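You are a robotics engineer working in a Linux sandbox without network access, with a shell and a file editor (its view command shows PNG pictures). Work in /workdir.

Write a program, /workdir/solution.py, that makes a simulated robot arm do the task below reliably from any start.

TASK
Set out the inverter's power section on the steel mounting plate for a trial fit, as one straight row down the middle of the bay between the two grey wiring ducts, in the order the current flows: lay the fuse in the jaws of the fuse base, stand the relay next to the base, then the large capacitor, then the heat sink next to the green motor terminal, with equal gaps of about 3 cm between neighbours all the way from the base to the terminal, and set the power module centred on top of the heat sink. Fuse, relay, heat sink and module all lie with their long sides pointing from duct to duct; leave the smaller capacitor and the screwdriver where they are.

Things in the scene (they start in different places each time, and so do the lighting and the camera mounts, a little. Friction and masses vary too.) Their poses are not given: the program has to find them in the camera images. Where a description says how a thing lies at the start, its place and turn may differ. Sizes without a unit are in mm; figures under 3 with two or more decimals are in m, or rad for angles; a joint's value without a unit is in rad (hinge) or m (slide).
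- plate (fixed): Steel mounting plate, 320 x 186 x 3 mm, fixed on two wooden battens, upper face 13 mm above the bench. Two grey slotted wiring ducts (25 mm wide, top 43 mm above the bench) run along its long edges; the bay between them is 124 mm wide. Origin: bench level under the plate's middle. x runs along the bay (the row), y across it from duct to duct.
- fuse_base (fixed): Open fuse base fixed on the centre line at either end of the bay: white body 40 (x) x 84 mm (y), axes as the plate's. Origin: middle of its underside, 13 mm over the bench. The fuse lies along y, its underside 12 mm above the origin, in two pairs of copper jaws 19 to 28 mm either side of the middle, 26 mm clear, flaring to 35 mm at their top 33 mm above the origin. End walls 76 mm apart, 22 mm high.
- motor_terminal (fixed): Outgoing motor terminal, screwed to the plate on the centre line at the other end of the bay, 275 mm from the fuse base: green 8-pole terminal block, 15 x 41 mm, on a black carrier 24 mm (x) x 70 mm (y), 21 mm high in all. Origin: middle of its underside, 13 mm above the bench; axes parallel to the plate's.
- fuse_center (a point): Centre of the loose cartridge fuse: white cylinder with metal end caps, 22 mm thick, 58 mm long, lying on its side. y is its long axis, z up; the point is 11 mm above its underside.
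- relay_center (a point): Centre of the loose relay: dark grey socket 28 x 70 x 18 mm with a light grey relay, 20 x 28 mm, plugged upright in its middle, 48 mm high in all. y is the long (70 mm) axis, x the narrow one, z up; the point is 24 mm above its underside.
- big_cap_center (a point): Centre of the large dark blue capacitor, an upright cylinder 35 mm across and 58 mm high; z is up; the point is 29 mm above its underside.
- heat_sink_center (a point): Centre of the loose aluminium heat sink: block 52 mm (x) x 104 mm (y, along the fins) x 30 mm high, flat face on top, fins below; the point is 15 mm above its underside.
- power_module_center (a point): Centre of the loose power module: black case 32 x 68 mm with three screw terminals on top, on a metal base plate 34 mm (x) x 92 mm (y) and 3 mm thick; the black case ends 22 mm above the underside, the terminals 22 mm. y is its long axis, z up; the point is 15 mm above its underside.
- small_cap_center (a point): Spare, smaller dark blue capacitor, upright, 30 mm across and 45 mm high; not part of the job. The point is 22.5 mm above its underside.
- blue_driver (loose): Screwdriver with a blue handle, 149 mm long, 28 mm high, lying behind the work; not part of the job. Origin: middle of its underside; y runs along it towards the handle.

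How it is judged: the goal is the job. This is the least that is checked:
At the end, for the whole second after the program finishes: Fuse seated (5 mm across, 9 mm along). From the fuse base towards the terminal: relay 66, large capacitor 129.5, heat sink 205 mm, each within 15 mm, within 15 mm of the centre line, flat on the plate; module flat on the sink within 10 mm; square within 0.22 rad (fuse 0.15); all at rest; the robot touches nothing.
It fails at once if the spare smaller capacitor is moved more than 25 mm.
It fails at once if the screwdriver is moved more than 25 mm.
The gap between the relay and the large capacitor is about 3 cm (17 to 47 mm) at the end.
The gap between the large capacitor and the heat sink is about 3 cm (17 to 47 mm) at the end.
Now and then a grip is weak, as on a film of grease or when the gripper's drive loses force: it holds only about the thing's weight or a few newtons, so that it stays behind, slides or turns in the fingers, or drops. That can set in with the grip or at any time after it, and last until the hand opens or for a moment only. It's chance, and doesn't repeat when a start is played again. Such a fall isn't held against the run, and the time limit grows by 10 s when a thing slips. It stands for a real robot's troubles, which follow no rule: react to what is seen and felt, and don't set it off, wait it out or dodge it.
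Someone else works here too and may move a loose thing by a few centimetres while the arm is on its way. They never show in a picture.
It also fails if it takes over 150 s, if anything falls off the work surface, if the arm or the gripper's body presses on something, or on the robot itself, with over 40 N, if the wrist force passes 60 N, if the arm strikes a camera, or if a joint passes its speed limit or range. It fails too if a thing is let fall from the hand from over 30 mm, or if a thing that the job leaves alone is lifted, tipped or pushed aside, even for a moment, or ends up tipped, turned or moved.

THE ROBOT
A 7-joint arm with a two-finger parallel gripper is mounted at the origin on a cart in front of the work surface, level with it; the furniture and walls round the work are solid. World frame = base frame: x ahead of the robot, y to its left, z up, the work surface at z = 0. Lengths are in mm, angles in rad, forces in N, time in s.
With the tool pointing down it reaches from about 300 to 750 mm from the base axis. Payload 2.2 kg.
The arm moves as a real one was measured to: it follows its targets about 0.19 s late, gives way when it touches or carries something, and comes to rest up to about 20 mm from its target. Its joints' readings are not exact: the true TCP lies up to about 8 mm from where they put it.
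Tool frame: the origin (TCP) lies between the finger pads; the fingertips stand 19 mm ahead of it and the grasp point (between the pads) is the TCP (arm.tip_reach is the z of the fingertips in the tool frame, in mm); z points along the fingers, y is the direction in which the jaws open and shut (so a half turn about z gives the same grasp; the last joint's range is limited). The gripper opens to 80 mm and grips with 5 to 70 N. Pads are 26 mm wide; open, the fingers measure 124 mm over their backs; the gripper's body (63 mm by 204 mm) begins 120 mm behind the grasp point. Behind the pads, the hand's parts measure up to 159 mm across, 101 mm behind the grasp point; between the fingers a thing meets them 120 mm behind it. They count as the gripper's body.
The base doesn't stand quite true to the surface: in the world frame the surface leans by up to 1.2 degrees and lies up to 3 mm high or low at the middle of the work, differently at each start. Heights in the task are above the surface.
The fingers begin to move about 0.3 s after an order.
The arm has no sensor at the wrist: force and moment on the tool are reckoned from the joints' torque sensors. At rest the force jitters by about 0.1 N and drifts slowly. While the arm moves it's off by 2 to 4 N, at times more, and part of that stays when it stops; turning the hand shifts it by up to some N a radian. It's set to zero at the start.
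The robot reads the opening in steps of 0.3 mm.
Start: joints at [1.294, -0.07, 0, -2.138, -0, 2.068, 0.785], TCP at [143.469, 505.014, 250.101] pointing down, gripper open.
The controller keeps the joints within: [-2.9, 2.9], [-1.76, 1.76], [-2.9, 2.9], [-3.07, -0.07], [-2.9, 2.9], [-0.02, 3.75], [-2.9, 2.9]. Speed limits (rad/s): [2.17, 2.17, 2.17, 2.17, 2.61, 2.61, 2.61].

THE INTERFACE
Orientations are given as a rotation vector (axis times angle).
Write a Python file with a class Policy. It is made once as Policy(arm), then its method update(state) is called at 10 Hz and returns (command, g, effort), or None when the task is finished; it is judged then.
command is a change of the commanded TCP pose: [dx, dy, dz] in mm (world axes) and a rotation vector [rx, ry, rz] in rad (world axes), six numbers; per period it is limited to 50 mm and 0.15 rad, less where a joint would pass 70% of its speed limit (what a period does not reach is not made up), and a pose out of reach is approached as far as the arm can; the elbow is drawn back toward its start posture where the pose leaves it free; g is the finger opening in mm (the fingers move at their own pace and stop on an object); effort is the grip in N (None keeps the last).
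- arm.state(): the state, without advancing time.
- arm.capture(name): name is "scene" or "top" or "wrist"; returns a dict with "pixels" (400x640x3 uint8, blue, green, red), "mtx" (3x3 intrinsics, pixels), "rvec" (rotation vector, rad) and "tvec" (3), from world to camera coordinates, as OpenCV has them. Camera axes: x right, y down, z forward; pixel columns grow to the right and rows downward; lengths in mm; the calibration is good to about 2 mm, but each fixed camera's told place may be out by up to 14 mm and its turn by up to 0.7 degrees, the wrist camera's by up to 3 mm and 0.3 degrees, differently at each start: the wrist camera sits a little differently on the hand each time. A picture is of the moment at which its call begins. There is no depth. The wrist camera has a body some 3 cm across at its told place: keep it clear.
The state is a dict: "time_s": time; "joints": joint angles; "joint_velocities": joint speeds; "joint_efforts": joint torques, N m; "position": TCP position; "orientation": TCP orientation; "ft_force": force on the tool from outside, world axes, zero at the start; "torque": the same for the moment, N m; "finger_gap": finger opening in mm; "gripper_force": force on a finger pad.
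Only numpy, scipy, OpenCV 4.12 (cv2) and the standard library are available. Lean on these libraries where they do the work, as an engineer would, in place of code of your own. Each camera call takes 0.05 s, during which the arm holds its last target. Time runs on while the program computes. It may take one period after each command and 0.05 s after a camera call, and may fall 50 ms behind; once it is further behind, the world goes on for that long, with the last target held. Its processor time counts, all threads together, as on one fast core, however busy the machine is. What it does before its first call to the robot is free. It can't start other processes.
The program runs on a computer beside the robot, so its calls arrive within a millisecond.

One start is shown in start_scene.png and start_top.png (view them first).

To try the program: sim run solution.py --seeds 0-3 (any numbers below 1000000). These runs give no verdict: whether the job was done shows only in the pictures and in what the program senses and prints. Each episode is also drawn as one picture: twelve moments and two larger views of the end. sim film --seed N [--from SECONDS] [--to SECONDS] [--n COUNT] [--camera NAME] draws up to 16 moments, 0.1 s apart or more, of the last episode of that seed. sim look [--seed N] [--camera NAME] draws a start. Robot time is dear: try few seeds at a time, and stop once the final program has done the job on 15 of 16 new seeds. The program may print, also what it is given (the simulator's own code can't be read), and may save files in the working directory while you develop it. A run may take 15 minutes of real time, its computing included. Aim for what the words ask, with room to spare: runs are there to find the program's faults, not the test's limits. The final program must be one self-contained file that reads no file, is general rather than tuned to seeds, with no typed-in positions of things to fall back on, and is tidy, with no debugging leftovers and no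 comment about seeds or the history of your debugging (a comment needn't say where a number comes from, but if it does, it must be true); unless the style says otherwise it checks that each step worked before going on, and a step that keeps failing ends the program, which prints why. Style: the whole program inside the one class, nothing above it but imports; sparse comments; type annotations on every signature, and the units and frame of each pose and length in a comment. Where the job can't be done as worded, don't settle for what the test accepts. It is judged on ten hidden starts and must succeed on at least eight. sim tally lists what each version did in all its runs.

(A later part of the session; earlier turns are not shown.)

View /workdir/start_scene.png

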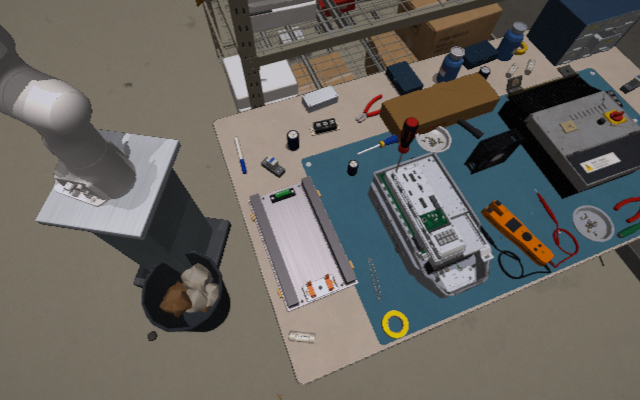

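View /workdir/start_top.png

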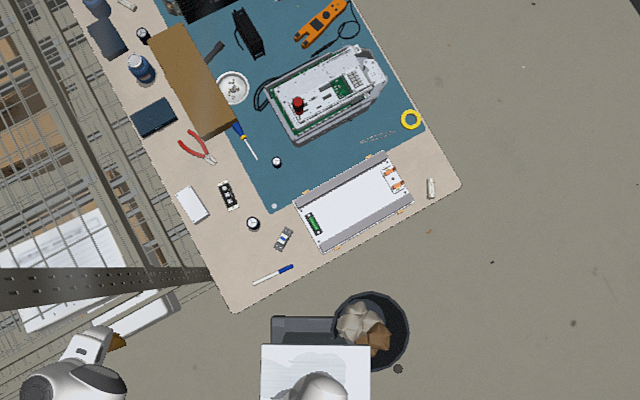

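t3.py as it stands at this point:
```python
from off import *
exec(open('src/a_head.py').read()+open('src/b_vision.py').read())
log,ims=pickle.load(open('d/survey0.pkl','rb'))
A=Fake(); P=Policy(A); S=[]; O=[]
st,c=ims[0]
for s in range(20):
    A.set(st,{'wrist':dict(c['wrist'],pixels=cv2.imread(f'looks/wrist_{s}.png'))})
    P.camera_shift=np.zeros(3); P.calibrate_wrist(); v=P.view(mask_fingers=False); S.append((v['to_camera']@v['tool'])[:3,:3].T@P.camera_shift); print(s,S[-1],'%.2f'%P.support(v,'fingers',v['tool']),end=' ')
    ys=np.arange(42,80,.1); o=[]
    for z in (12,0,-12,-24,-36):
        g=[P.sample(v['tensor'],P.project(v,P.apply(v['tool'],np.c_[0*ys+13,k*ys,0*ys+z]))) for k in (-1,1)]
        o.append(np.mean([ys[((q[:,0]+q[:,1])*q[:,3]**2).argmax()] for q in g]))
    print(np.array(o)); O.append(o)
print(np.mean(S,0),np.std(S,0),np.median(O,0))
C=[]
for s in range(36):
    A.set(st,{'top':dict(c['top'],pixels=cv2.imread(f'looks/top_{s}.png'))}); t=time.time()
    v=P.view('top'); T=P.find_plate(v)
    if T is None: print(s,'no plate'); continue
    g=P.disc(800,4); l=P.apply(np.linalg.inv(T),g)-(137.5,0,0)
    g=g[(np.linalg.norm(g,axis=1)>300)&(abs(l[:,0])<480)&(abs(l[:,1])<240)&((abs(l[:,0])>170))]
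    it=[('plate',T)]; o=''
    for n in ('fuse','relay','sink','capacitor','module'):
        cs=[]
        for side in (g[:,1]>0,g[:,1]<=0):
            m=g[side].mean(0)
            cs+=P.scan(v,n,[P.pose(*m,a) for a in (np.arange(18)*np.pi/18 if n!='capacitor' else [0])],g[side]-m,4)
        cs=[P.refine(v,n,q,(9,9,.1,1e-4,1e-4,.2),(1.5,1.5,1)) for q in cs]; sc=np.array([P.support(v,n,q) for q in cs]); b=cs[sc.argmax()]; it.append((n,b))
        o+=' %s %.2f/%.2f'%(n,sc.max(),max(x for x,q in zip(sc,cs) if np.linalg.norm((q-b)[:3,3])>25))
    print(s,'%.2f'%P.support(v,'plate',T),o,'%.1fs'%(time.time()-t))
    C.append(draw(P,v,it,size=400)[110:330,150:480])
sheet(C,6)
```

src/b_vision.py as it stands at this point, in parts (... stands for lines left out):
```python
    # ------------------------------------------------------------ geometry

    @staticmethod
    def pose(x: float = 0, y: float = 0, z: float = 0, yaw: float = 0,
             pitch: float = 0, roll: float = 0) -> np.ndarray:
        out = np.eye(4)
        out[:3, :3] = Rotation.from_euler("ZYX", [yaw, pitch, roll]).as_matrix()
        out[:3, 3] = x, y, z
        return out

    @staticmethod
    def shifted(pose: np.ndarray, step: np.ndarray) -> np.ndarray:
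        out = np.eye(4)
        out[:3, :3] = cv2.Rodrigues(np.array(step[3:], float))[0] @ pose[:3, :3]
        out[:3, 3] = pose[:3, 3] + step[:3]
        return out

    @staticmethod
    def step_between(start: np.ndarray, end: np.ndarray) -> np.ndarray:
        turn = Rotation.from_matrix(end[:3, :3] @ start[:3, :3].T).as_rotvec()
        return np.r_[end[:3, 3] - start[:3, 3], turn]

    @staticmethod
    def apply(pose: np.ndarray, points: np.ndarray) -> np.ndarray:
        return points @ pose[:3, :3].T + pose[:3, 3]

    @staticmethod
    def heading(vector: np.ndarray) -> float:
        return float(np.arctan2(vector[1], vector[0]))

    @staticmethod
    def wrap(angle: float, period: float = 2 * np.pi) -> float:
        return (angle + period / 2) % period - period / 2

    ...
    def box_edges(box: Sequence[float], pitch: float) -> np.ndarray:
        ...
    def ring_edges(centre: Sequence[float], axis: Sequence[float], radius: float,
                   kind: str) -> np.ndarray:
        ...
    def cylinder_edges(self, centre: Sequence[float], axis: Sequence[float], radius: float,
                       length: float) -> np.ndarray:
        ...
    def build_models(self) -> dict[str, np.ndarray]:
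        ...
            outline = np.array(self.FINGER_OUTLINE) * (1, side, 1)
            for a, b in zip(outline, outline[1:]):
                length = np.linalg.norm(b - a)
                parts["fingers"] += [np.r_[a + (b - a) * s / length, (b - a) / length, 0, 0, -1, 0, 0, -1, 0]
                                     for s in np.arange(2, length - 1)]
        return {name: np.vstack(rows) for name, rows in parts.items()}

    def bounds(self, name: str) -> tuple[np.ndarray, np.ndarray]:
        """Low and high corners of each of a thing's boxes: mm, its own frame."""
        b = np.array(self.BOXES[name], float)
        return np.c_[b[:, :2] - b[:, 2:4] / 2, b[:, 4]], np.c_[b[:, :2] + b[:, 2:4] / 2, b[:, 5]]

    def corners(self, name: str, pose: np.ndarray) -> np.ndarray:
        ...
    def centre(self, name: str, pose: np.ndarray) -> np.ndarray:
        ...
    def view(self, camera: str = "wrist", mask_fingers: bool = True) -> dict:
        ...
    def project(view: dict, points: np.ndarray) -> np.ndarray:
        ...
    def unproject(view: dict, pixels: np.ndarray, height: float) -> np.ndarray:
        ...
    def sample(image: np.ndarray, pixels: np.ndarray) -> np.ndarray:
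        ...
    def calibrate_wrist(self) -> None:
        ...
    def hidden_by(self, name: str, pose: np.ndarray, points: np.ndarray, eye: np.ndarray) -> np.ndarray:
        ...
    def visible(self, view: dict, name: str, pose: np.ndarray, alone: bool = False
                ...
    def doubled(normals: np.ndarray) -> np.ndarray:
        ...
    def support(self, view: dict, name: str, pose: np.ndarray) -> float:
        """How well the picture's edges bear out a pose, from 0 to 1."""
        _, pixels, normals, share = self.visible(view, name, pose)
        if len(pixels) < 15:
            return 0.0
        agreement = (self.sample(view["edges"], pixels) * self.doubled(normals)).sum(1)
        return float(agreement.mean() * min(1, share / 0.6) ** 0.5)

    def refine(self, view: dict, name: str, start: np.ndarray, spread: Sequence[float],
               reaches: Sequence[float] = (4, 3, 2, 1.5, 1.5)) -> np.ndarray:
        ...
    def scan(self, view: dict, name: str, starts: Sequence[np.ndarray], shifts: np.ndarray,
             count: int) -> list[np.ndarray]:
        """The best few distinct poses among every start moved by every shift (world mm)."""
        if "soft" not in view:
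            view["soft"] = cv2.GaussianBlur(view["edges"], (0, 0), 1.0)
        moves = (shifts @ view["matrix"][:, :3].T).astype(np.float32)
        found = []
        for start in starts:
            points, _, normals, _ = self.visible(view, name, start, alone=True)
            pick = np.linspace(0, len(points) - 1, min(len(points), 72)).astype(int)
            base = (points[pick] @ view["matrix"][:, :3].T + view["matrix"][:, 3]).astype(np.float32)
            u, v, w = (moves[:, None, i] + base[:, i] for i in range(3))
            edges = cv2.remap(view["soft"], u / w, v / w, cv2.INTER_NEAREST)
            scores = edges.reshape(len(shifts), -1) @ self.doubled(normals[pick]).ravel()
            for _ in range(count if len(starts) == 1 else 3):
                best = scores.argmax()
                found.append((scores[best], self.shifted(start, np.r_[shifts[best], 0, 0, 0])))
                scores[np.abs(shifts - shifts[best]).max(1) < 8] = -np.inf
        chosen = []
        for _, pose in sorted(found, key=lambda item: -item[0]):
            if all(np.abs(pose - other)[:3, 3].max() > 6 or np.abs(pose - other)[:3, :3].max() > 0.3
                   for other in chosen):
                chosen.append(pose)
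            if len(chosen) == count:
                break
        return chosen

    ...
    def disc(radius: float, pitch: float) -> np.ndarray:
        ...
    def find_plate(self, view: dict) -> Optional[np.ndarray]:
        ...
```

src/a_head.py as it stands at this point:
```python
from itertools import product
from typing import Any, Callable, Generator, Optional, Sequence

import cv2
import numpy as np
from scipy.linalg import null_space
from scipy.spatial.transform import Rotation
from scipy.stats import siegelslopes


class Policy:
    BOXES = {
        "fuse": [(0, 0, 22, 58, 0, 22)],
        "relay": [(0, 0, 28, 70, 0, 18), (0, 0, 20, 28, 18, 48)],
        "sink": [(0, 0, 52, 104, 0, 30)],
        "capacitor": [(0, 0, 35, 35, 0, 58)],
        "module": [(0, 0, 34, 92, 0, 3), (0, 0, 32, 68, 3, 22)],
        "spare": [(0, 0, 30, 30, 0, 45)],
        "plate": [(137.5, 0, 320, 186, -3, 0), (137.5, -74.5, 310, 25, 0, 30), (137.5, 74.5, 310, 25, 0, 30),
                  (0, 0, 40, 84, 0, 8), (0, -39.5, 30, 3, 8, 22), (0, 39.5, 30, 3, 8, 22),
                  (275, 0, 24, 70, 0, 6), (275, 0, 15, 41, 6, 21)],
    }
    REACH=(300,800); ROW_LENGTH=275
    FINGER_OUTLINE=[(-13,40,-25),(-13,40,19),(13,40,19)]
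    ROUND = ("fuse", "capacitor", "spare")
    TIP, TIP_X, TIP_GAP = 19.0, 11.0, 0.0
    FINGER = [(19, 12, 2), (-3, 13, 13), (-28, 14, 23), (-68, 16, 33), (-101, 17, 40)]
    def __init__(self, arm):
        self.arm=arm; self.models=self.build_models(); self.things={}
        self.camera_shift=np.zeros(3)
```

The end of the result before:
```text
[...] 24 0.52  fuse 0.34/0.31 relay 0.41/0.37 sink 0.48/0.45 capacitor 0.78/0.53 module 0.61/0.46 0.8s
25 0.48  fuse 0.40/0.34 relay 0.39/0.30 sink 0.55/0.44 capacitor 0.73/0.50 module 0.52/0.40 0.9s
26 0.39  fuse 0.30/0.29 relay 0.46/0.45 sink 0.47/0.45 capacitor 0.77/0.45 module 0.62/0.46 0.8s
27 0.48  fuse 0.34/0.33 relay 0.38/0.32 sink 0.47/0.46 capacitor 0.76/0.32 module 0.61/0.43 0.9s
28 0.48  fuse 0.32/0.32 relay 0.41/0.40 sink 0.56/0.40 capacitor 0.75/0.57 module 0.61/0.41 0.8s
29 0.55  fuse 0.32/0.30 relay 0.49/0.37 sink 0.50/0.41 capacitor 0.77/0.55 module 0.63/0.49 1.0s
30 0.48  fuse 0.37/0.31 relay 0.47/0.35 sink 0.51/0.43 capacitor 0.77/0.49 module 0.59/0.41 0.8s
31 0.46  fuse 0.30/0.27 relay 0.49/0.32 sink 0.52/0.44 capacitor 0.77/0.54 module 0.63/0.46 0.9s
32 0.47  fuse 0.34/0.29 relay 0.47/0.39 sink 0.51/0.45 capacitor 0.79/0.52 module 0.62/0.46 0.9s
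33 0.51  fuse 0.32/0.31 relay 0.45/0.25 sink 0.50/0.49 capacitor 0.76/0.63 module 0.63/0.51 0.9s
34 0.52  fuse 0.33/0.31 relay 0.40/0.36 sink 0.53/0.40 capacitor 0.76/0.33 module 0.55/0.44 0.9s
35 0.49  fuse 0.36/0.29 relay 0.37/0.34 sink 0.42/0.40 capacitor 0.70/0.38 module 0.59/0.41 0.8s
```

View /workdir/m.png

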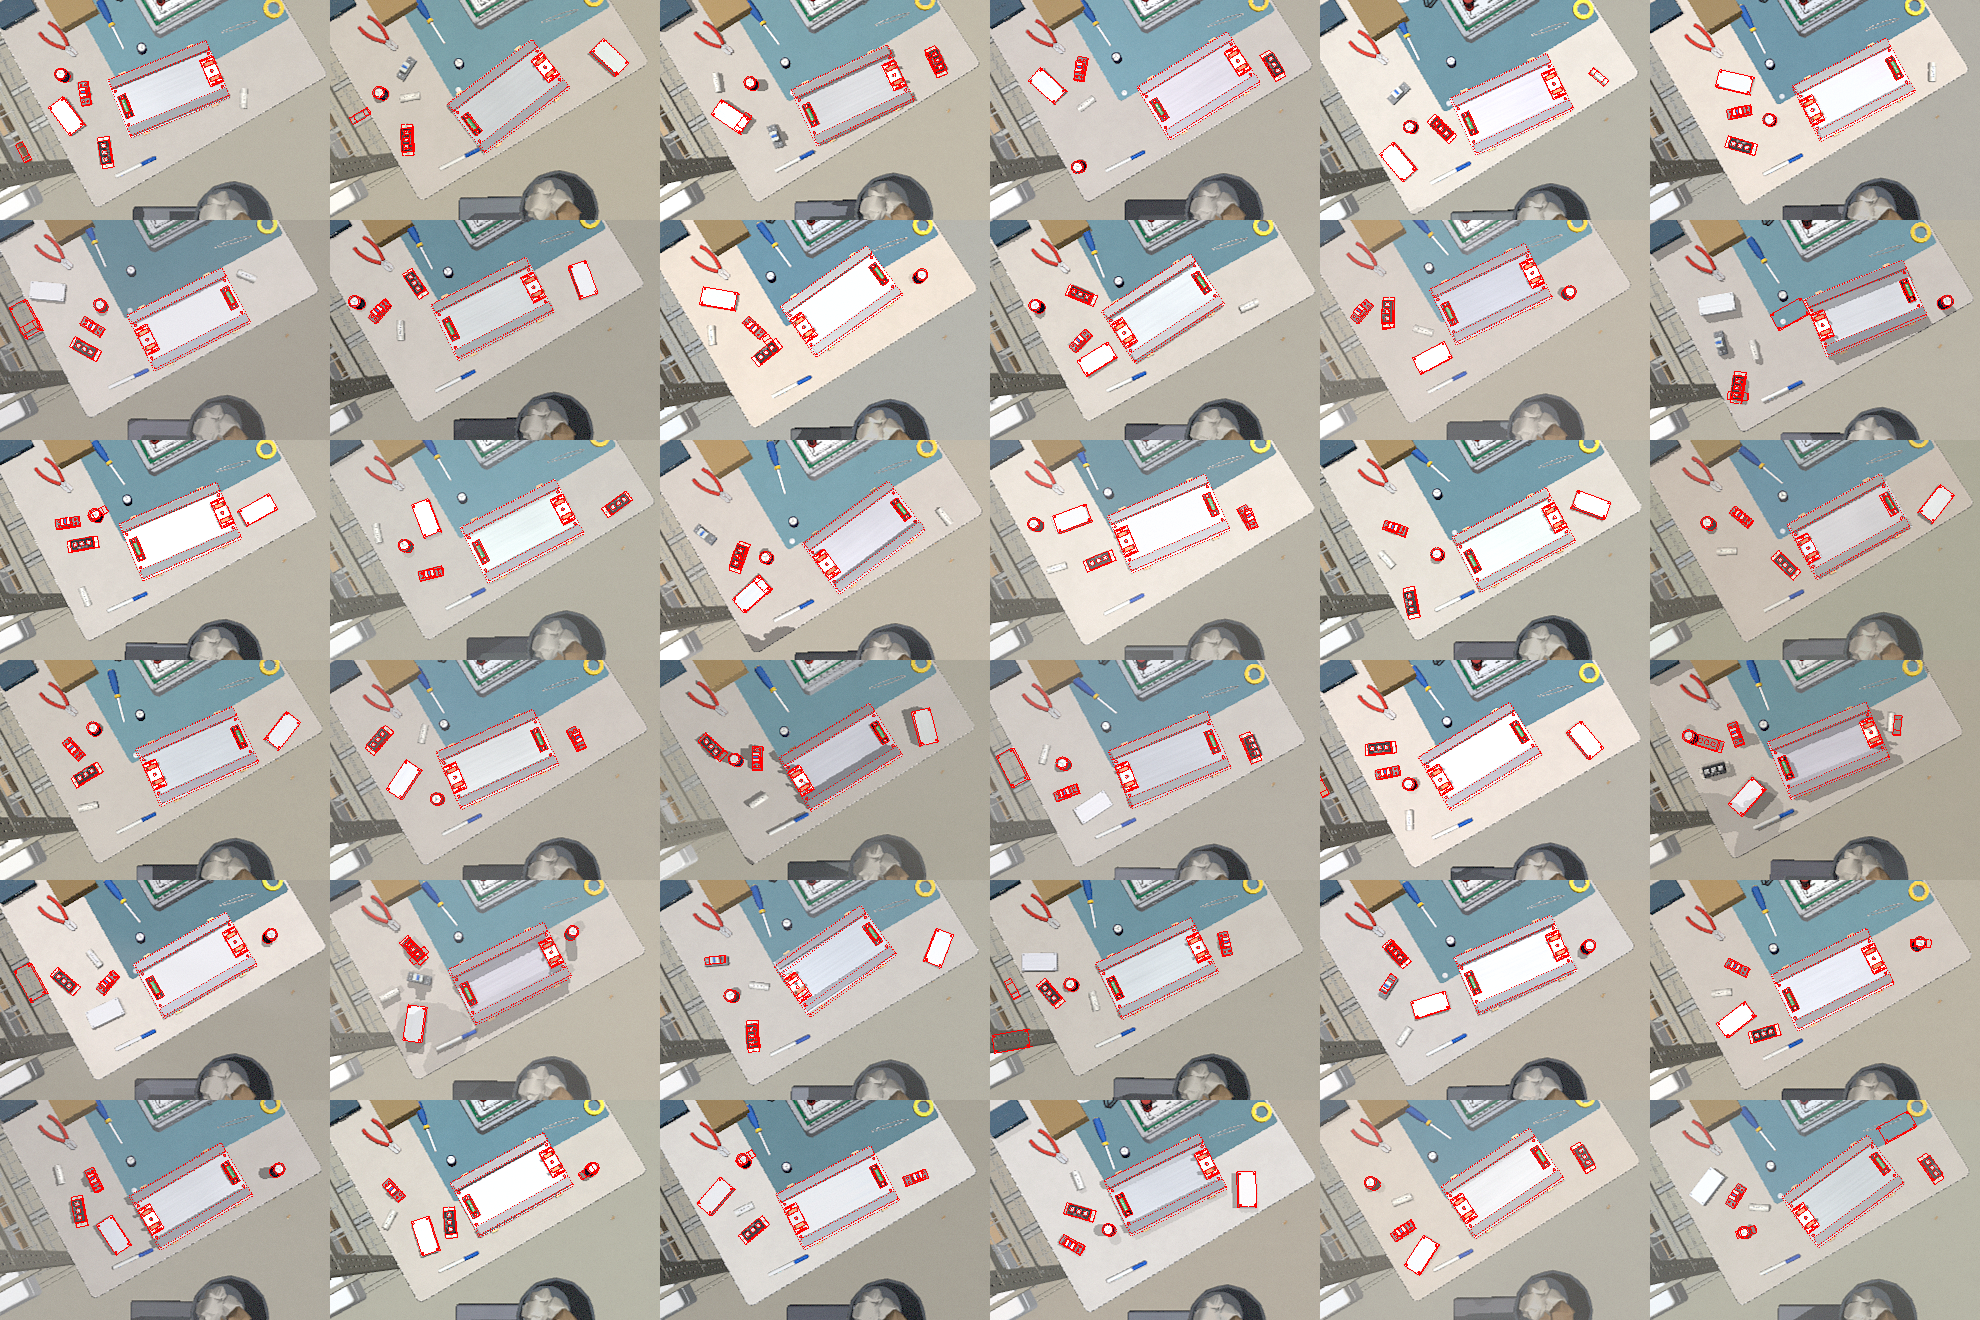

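```bash
cd /workdir; for s in $(seq 36 71); do f=$(sim look --seed $s --camera top | sed 's/picture: //'); cp $f looks/top_$s.png; done
python3 - <<'E'
s=open('src/b_vision.py').read()
b=s.index('    def bounds')
s=s[:b]+'''    @staticmethod
    def build_probes() -> dict[str, np.ndarray]:
        """Rows of two points (mm, the thing's frame) and colour weights by which the first outdoes the second."""
        pale, bright, blue = (8, -8, 8), (1.5, 0, 0), (0, -2, 3)
        rows = {name: [] for name in ("fuse", "relay", "sink", "module", "capacitor", "spare")}
        for a, b in product((-1, 1), repeat=2):
            rows["fuse"] += [(7 * a, y * b, 19, 17 * a, y * b, 11, *pale) for y in (4, 12, 22)]
            rows["fuse"] += [(2 * a, 24 * b, 22, 2 * a, y * b, 11, *pale) for y in (37, 42)]
            rows["sink"] += [(20 * a, y * b, 30, 34 * a, y * b, 30, *pale) for y in (10, 36)]
            rows["sink"] += [(10 * a, 46 * b, 30, 10 * a, 60 * b, 30, *pale),
                             (4 * a, 20 * b, 30, 42 * a, 20 * b, 20, *pale)]
            rows["relay"] += [(3 * a, 0, 50, 5 * a, 10 * b, 48, *blue), (3 * a, 0, 50, 8 * a, 31 * b, 18, *blue),
                              (5 * a, 10 * b, 48, 3 * a, 31 * b, 18, 3, 0, 0)]
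            rows["module"] += [(2 * a, y * b, 22, 11 * a, (y + 9) * b, 22, *bright) for y in (1, 20)]
            for name, r, z in (("capacitor", 11, 58), ("spare", 9.5, 45)):
                rows[name] += [(5 * a, 5 * b, z, r * a, r * b, z, *bright)]
        return {name: np.array(pairs, float) for name, pairs in rows.items()}

'''+s[b:]
s=s.replace('''        return float(agreement.mean() * min(1, share / 0.6) ** 0.5)
''','''        score = agreement.mean()
        if name in self.probes:
            ends = self.project(view, self.apply(pose, self.probes[name][:, :6].reshape(-1, 2, 3)))
            clear = self.sample(view["clear"], ends).min(1)
            score = 0.7 * score + 0.3 * self.contrast(view, name, ends) @ clear / max(clear.sum(), 2)
        return float(score * min(1, share / 0.5) ** 0.5)

    def contrast(self, view: dict, name: str, ends: np.ndarray) -> np.ndarray:
        colours = self.sample(view["colour"], ends)
        difference = colours[..., 0, :] - colours[..., 1, :]
        return np.clip(np.einsum("...pc,pc->...p", difference, self.probes[name][:, 6:].astype(np.float32)), -1, 1)
''').replace("How well the picture's edges bear out","How well the picture's edges and colours bear out")
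s=s.replace('''self.doubled(normals[pick]).ravel()
            for _ in range(count if len(starts) == 1 else 3):
                best = scores.argmax()
                found.append((scores[best], self.shifted(start, np.r_[shifts[best], 0, 0, 0])))
                scores[np.abs(shifts - shifts[best]).max(1) < 8] = -np.inf
''','''self.doubled(normals[pick]).ravel() / len(pick)
            likely = np.argpartition(-scores, len(scores) // 12)[:len(scores) // 12 + 1]
            scores, places = scores[likely], shifts[likely]
            if name in self.probes:
                ends = self.apply(view["matrix"], self.apply(start, self.probes[name][:, :6].reshape(-1, 2, 3)))
                ends = ends.astype(np.float32) + moves[likely, None, None]
                scores = 0.7 * scores + 0.2 * self.contrast(view, name, ends[..., :2] / ends[..., 2:]).mean(1)
            for _ in range(count if len(starts) == 1 else 2):
                best = scores.argmax()
                found.append((scores[best], self.shifted(start, np.r_[places[best], 0, 0, 0])))
                scores[np.abs(places - places[best]).max(1) < 8] = -np.inf
''').replace('''(points[pick] @ view["matrix"][:, :3].T + view["matrix"][:, 3])''','''self.apply(view["matrix"], points[pick])''')
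open('src/b_vision.py','w').write(s)
h=open('src/a_head.py').read()
h=h.replace("self.things={}","self.things={}; self.probes=self.build_probes()").replace("(13,40,19)]","(13,40,19)]")
open('src/a_head.py','w').write(h)
t=open('t3.py').read()
t=t[:t.index('for s in range(20)')]+t[t.index('C=[]'):]
t=t.replace("('fuse','relay','sink','capacitor','module')","('capacitor','module','relay','sink','fuse')").replace("it.append((n,b))","it.append((n,b)); lo,hi=P.bounds(n); g=g[(abs(P.apply(np.linalg.inv(b),g))[:,:2]>hi[0,:2]+18).any(1)]").replace('range(36)','range(72)').replace('sheet(C,6)',"sheet(C[:36],6); sheet(C[36:],6,'m2.png')").replace('disc(800,4)','disc(800,3)')
open('t3.py','w').write(t)
E
OMP_NUM_THREADS=1 python3 t3.py
```

View /workdir/m.png

View /workdir/m2.png

```text
0 0.54  capacitor 0.83/0.56 module 0.72/0.54 relay 0.57/0.25 sink 0.67/0.41 fuse 0.33/0.32 1.4s
1 0.51  capacitor 0.81/0.42 module 0.73/0.38 relay 0.22/0.22 sink 0.70/0.45 fuse 0.34/0.34 1.2s
2 0.51  capacitor 0.81/0.27 module 0.69/0.44 relay 0.54/0.27 sink 0.67/0.39 fuse 0.41/0.36 1.4s
3 0.48  capacitor 0.82/0.39 module 0.72/0.43 relay 0.59/0.17 sink 0.65/0.36 fuse 0.33/0.30 1.0s
4 0.48  capacitor 0.80/0.28 module 0.76/0.39 relay 0.60/0.18 sink 0.62/0.42 fuse 0.34/0.34 1.4s
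5 0.51  capacitor 0.87/0.58 module 0.73/0.49 relay 0.60/0.24 sink 0.62/0.44 fuse 0.31/0.30 1.3s
6 0.47  capacitor 0.76/0.47 module 0.74/0.53 relay 0.60/0.24 sink 0.41/0.41 fuse 0.36/0.33 1.3s
7 0.48  capacitor 0.82/0.28 module 0.75/0.44 relay 0.60/0.25 sink 0.69/0.43 fuse 0.36/0.34 1.3s
8 0.54  capacitor 0.81/0.45 module 0.76/0.55 relay 0.64/0.17 sink 0.67/0.38 fuse 0.29/0.28 1.1s
9 0.51  capacitor 0.80/0.47 module 0.68/0.46 relay 0.60/0.28 sink 0.67/0.39 fuse 0.41/0.35 1.2s
10 0.49  capacitor 0.77/0.45 module 0.75/0.33 relay 0.61/0.15 sink 0.67/0.41 fuse 0.35/0.29 1.1s
11 0.53  capacitor 0.80/0.79 module 0.70/0.48 relay 0.53/0.22 sink 0.63/0.54 fuse 0.37/0.36 1.2s
12 0.49  capacitor 0.79/0.49 module 0.71/0.32 relay 0.60/0.23 sink 0.66/0.44 fuse 0.41/0.36 1.3s
13 0.53  capacitor 0.79/0.41 module 0.71/0.47 relay 0.61/0.24 sink 0.69/0.39 fuse 0.33/0.31 1.3s
14 0.52  capacitor 0.78/0.41 module 0.75/0.30 relay 0.28/0.24 sink 0.64/0.38 fuse 0.30/0.29 1.0s
15 0.49  capacitor 0.82/0.31 module 0.72/0.39 relay 0.58/0.23 sink 0.65/0.39 fuse 0.32/0.30 1.3s
16 0.45  capacitor 0.79/0.44 module 0.73/0.58 relay 0.60/0.23 sink 0.68/0.43 fuse 0.34/0.32 1.3s
17 0.44  capacitor 0.81/0.48 module 0.72/0.57 relay 0.60/0.27 sink 0.68/0.42 fuse 0.37/0.33 1.1s
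18 0.49  capacitor 0.77/0.24 module 0.71/0.55 relay 0.60/0.29 sink 0.65/0.42 fuse 0.34/0.33 1.3s
19 0.47  capacitor 0.83/0.26 module 0.70/0.43 relay 0.60/0.24 sink 0.71/0.43 fuse 0.33/0.31 1.4s
20 0.53  capacitor 0.80/0.39 module 0.67/0.41 relay 0.67/0.16 sink 0.67/0.41 fuse 0.44/0.33 1.2s
21 0.42  capacitor 0.76/0.29 module 0.59/0.42 relay 0.61/0.17 sink 0.62/0.43 fuse 0.42/0.39 1.4s
22 0.50  capacitor 0.80/0.41 module 0.70/0.53 relay 0.61/0.26 sink 0.71/0.43 fuse 0.34/0.34 1.4s
23 0.48  capacitor 0.81/0.54 module 0.66/0.45 relay 0.59/0.39 sink 0.72/0.44 fuse 0.37/0.36 1.5s
24 0.52  capacitor 0.82/0.39 module 0.73/0.43 relay 0.59/0.25 sink 0.59/0.35 fuse 0.33/0.32 1.2s
25 0.48  capacitor 0.78/0.38 module 0.66/0.42 relay 0.56/0.32 sink 0.68/0.41 fuse 0.36/0.36 1.3s
26 0.39  capacitor 0.81/0.52 module 0.72/0.52 relay 0.62/0.24 sink 0.62/0.40 fuse 0.40/0.35 1.1s
27 0.48  capacitor 0.82/0.36 module 0.72/0.45 relay 0.56/0.24 sink 0.64/0.39 fuse 0.41/0.34 1.4s
28 0.48  capacitor 0.84/0.43 module 0.73/0.40 relay 0.58/0.19 sink 0.67/0.41 fuse 0.31/0.28 1.2s
29 0.55  capacitor 0.81/0.52 module 0.74/0.53 relay 0.64/0.18 sink 0.66/0.43 fuse 0.39/0.36 1.4s
30 0.48  capacitor 0.83/0.44 module 0.71/0.47 relay 0.63/0.24 sink 0.66/0.42 fuse 0.39/0.35 1.2s
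31 0.46  capacitor 0.84/0.48 module 0.74/0.56 relay 0.64/0.29 sink 0.66/0.42 fuse 0.30/0.29 1.2s
32 0.47  capacitor 0.81/0.43 module 0.74/0.54 relay 0.64/0.27 sink 0.66/0.44 fuse 0.40/0.35 1.4s
33 0.51  capacitor 0.82/0.58 module 0.74/0.54 relay 0.61/0.32 sink 0.65/0.45 fuse 0.34/0.31 1.3s
34 0.52  capacitor 0.81/0.28 module 0.65/0.47 relay 0.58/0.26 sink 0.67/0.45 fuse 0.35/0.29 1.1s
35 0.49  capacitor 0.79/0.28 module 0.71/0.42 relay 0.57/0.22 sink 0.48/0.41 fuse 0.37/0.34 1.0s
36 0.42  capacitor 0.82/0.27 module 0.72/0.50 relay 0.60/0.27 sink 0.70/0.40 fuse 0.34/0.28 1.2s
37 0.48  capacitor 0.79/0.52 module 0.74/0.28 relay 0.58/0.18 sink 0.66/0.42 fuse 0.40/0.37 1.3s
38 0.47  capacitor 0.86/0.44 module 0.71/0.53 relay 0.57/0.17 sink 0.66/0.43 fuse 0.36/0.33 1.3s
39 0.54  capacitor 0.78/0.38 module 0.71/0.55 relay 0.60/0.24 sink 0.63/0.44 fuse 0.36/0.36 1.3s
40 0.46  capacitor 0.83/0.45 module 0.70/0.52 relay 0.57/0.16 sink 0.67/0.41 fuse 0.40/0.36 1.4s
41 0.48  capacitor 0.81/0.47 module 0.64/0.48 relay 0.58/0.25 sink 0.43/0.43 fuse 0.37/0.36 1.3s
42 0.48  capacitor 0.79/0.30 module 0.68/0.31 relay 0.23/0.19 sink 0.63/0.40 fuse 0.36/0.27 1.4s
43 0.48  capacitor 0.85/0.56 module 0.73/0.40 relay 0.62/0.16 sink 0.71/0.40 fuse 0.33/0.30 1.2s
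44 0.45  capacitor 0.79/0.36 module 0.70/0.39 relay 0.60/0.20 sink 0.65/0.41 fuse 0.36/0.36 1.1s
45 0.48  capacitor 0.82/0.32 module 0.73/0.44 relay 0.61/0.36 sink 0.68/0.42 fuse 0.38/0.38 1.3s
46 0.51  capacitor 0.84/0.47 module 0.70/0.42 relay 0.62/0.27 sink 0.66/0.43 fuse 0.31/0.29 1.1s
47 0.56  capacitor 0.79/0.39 module 0.75/0.52 relay 0.65/0.23 sink 0.62/0.42 fuse 0.34/0.29 1.3s
48 0.50  capacitor 0.81/0.28 module 0.69/0.54 relay 0.63/0.24 sink 0.68/0.39 fuse 0.36/0.32 1.2s
49 0.51  capacitor 0.81/0.51 module 0.74/0.53 relay 0.60/0.24 sink 0.72/0.44 fuse 0.37/0.32 1.3s
50 0.54  capacitor 0.84/0.45 module 0.66/0.41 relay 0.26/0.25 sink 0.66/0.43 fuse 0.38/0.35 1.1s
51 0.47  capacitor 0.83/0.45 module 0.72/0.45 relay 0.60/0.15 sink 0.61/0.40 fuse 0.30/0.28 1.3s
52 0.55  capacitor 0.83/0.44 module 0.71/0.50 relay 0.62/0.23 sink 0.68/0.44 fuse 0.41/0.40 1.3s
53 0.51  capacitor 0.79/0.34 module 0.73/0.37 relay 0.62/0.24 sink 0.66/0.41 fuse 0.40/0.37 1.3s
54 0.44  capacitor 0.82/0.30 module 0.72/0.38 relay 0.61/0.16 sink 0.64/0.43 fuse 0.40/0.33 1.3s
55 0.51  capacitor 0.79/0.34 module 0.75/0.57 relay 0.57/0.24 sink 0.65/0.44 fuse 0.36/0.29 1.4s
56 0.42  capacitor 0.81/0.54 module 0.73/0.46 relay 0.60/0.15 sink 0.71/0.38 fuse 0.37/0.35 1.1s
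57 0.47  capacitor 0.82/0.59 module 0.72/0.51 relay 0.63/0.25 sink 0.63/0.40 fuse 0.33/0.29 1.3s
58 0.50  capacitor 0.81/0.49 module 0.71/0.32 relay 0.61/0.23 sink 0.67/0.37 fuse 0.35/0.33 1.4s
59 0.46  capacitor 0.82/0.64 module 0.73/0.29 relay 0.59/0.23 sink 0.59/0.43 fuse 0.42/0.37 1.4s
60 0.55  capacitor 0.79/0.48 module 0.74/0.40 relay 0.55/0.30 sink 0.67/0.42 fuse 0.32/0.30 1.0s
61 0.47  capacitor 0.82/0.40 module 0.74/0.52 relay 0.62/0.25 sink 0.41/0.41 fuse 0.38/0.29 1.2s
62 0.52  capacitor 0.73/0.38 module 0.72/0.52 relay 0.55/0.17 sink 0.61/0.45 fuse 0.40/0.33 1.3s
63 0.47  capacitor 0.81/0.30 module 0.71/0.43 relay 0.59/0.25 sink 0.67/0.38 fuse 0.49/0.48 1.3s
64 0.51  capacitor 0.84/0.47 module 0.74/0.31 relay 0.59/0.22 sink 0.60/0.38 fuse 0.39/0.35 1.3s
65 0.51  capacitor 0.81/0.37 module 0.70/0.34 relay 0.59/0.29 sink 0.70/0.42 fuse 0.38/0.31 1.3s
66 0.46  capacitor 0.78/0.40 module 0.67/0.40 relay 0.60/0.17 sink 0.61/0.40 fuse 0.41/0.36 1.2s
67 0.54  capacitor 0.84/0.56 module 0.65/0.50 relay 0.56/0.28 sink 0.72/0.41 fuse 0.40/0.35 1.1s
68 0.48  capacitor 0.83/0.42 module 0.64/0.38 relay 0.53/0.28 sink 0.64/0.47 fuse 0.40/0.34 1.2s
69 0.48  capacitor 0.82/0.38 module 0.70/0.37 relay 0.61/0.20 sink 0.40/0.37 fuse 0.28/0.27 1.1s
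70 0.49  capacitor 0.51/0.50 module 0.52/0.47 relay 0.62/0.21 sink 0.70/0.38 fuse 0.40/0.31 1.1s
71 0.52  capacitor 0.81/0.31 module 0.69/0.38 relay 0.61/0.23 sink 0.65/0.40 fuse 0.30/0.29 1.2s
```

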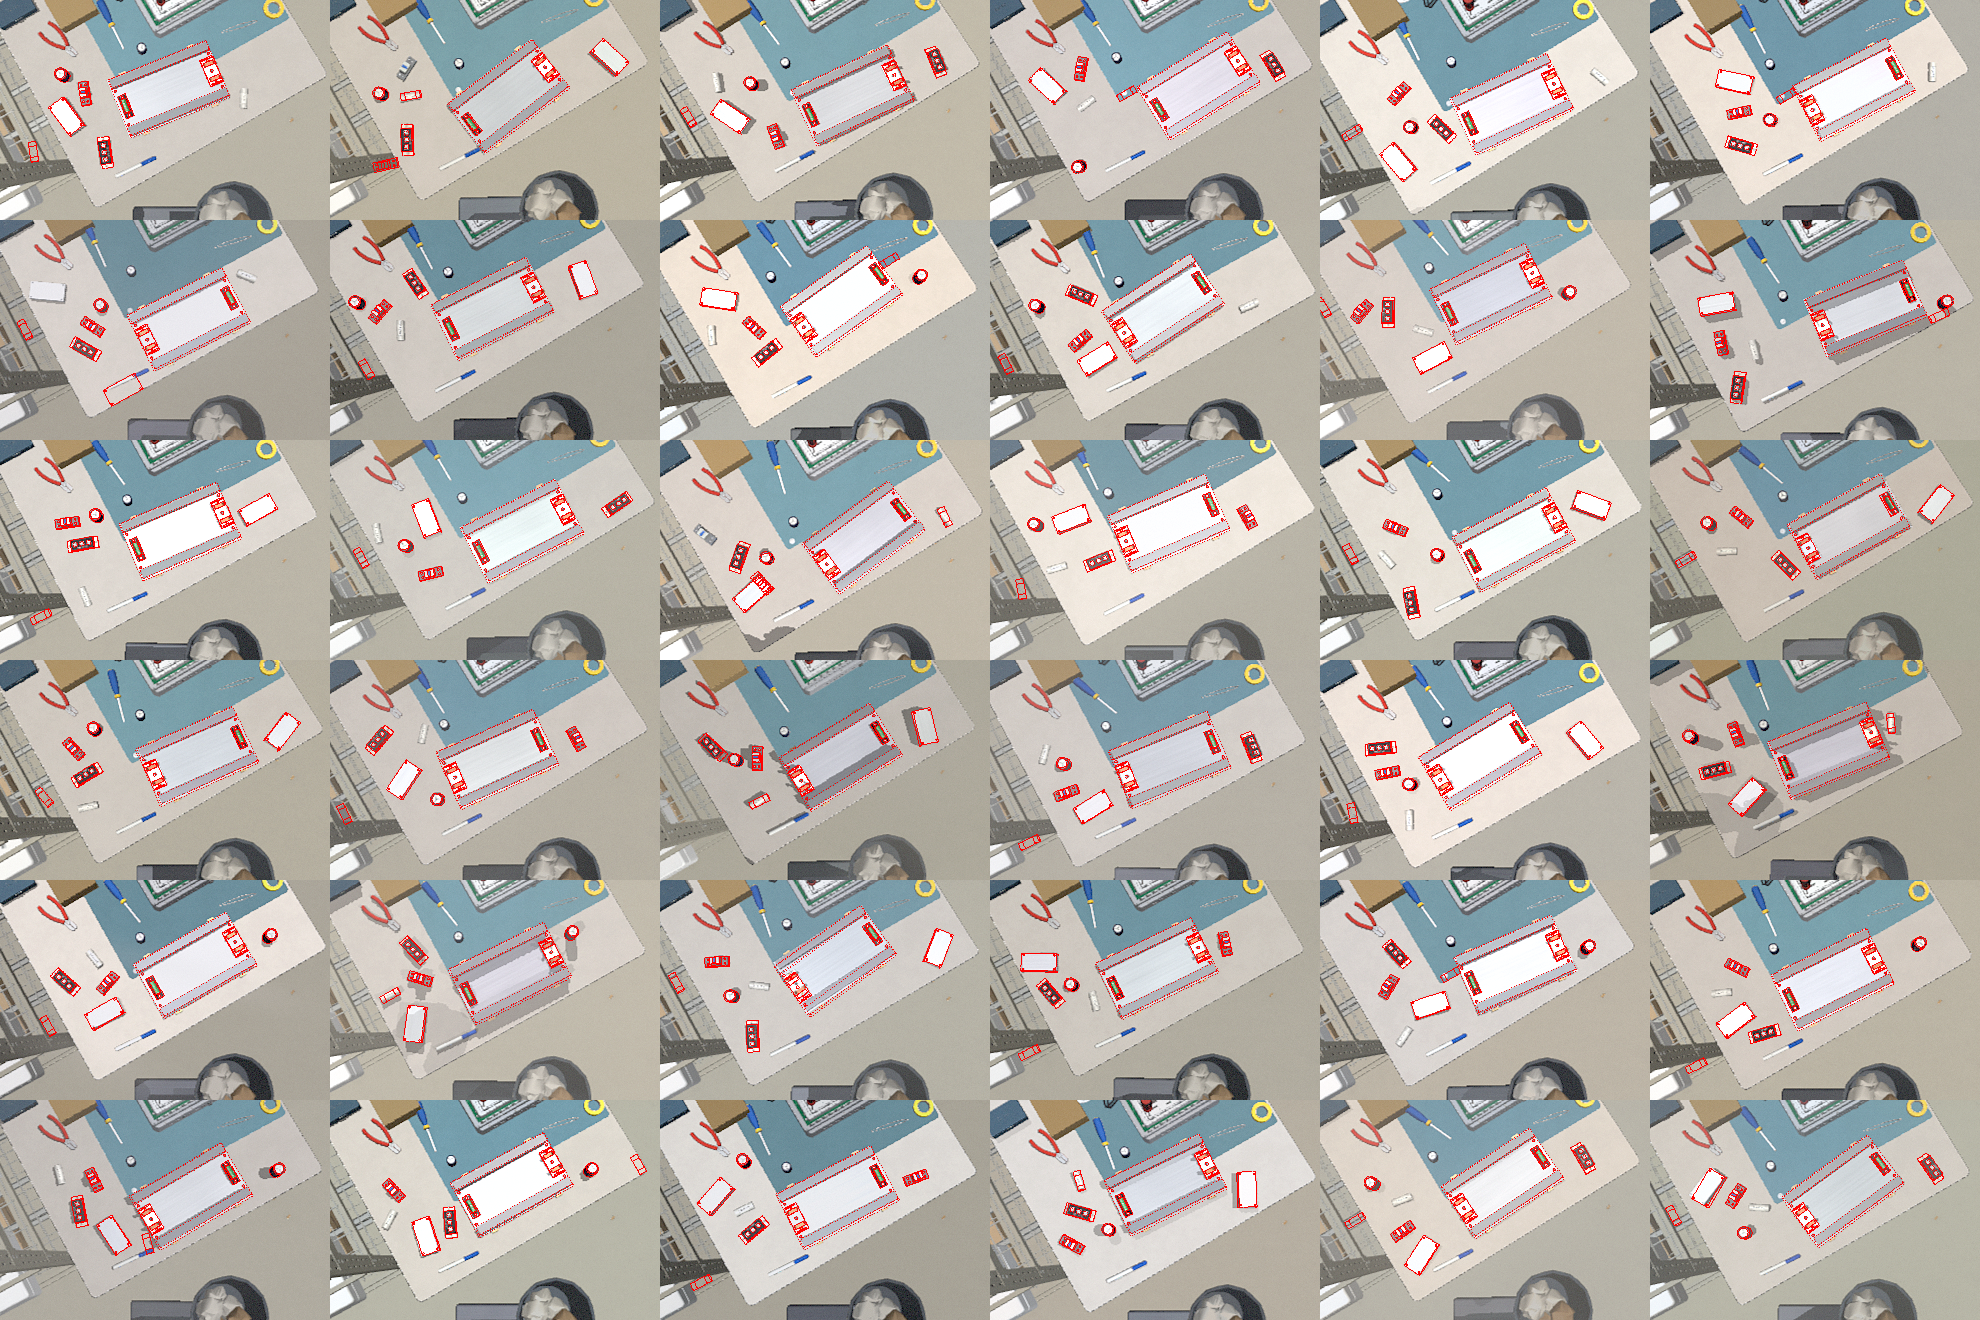

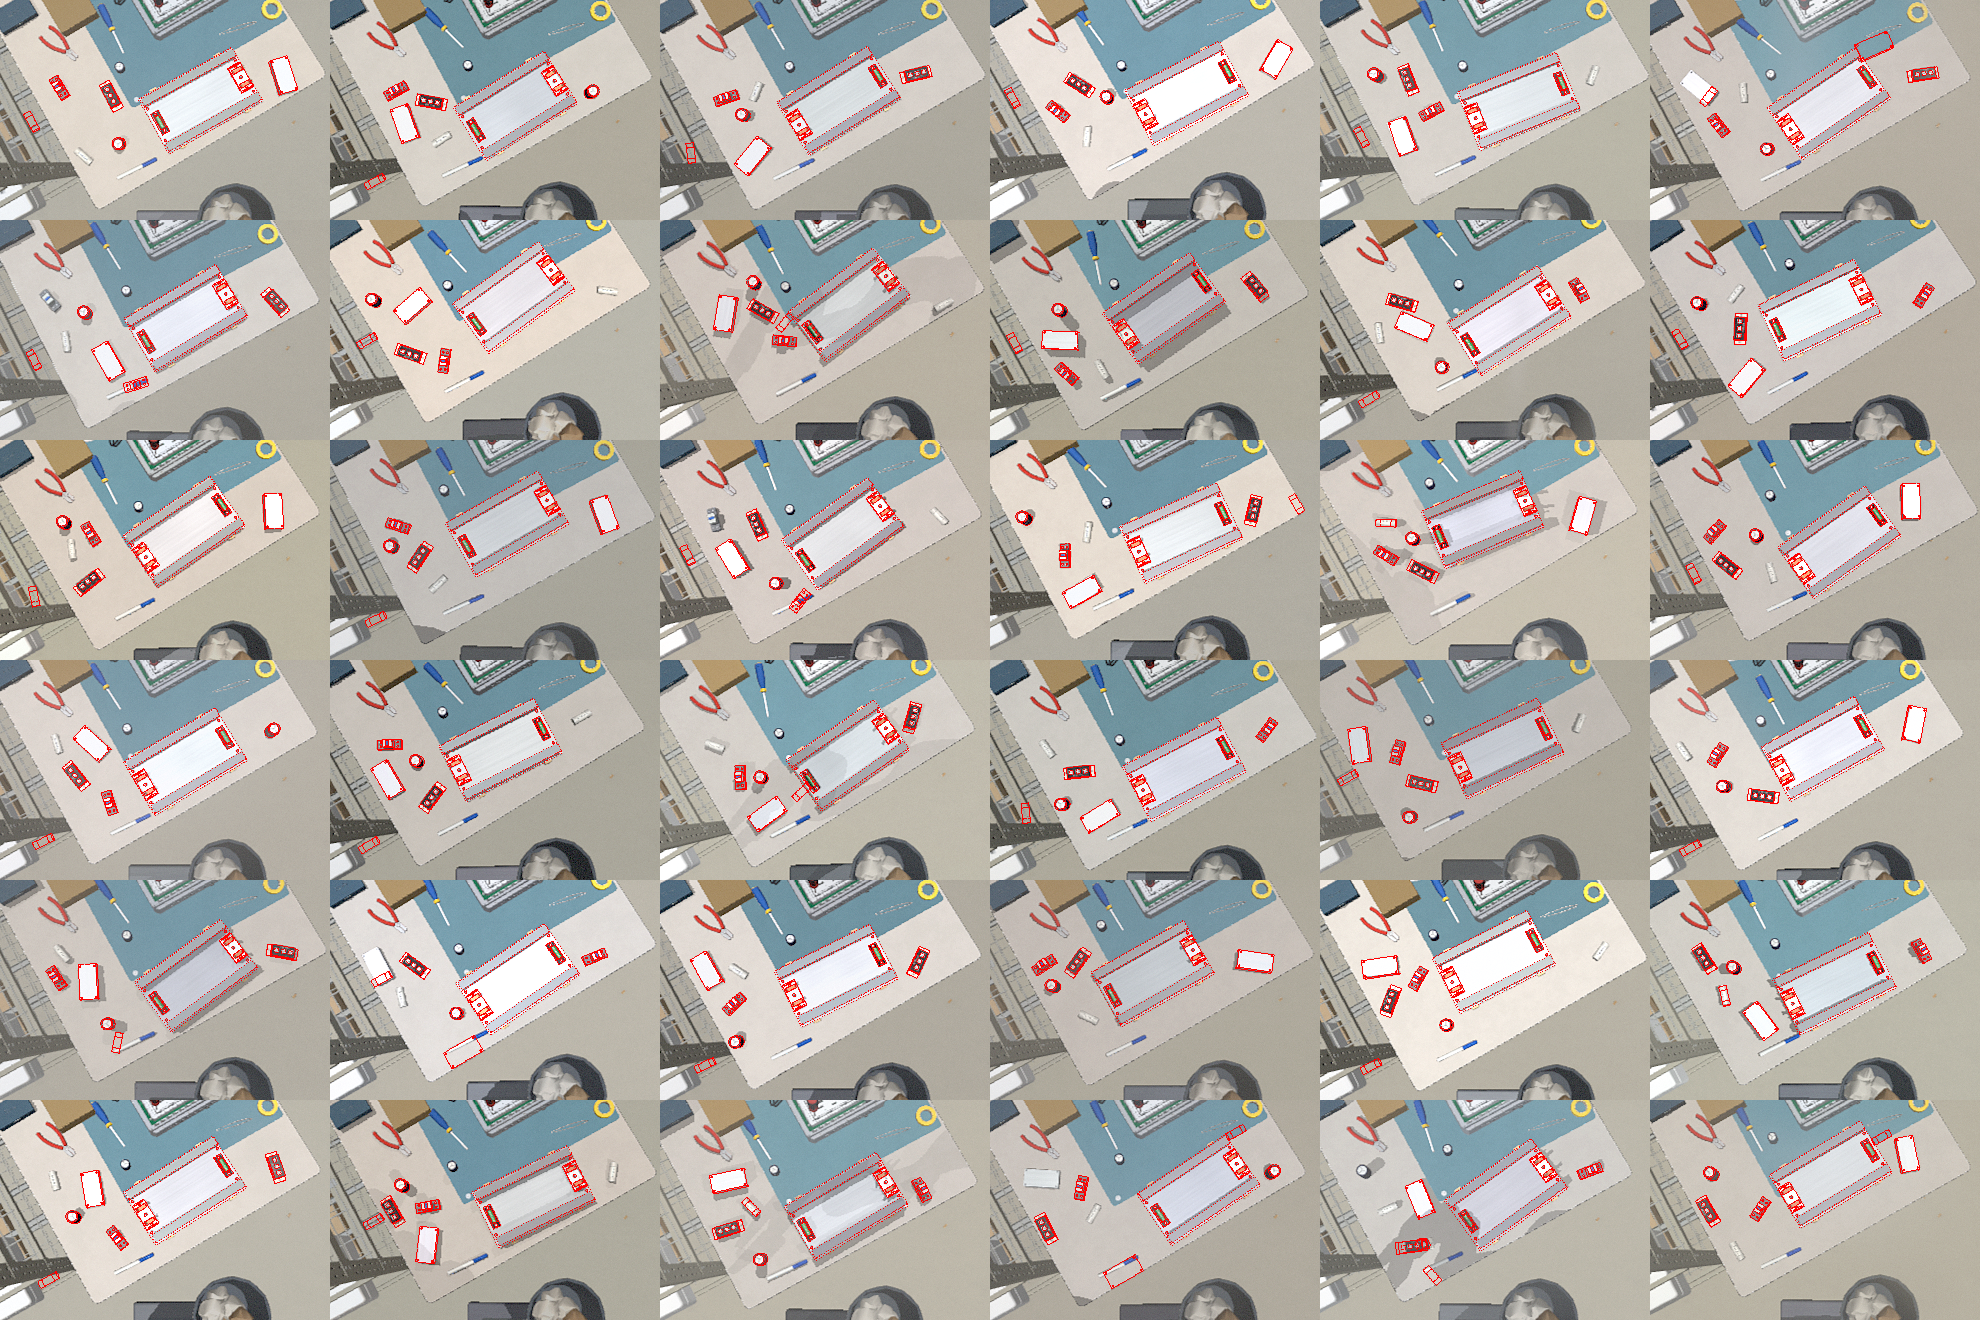

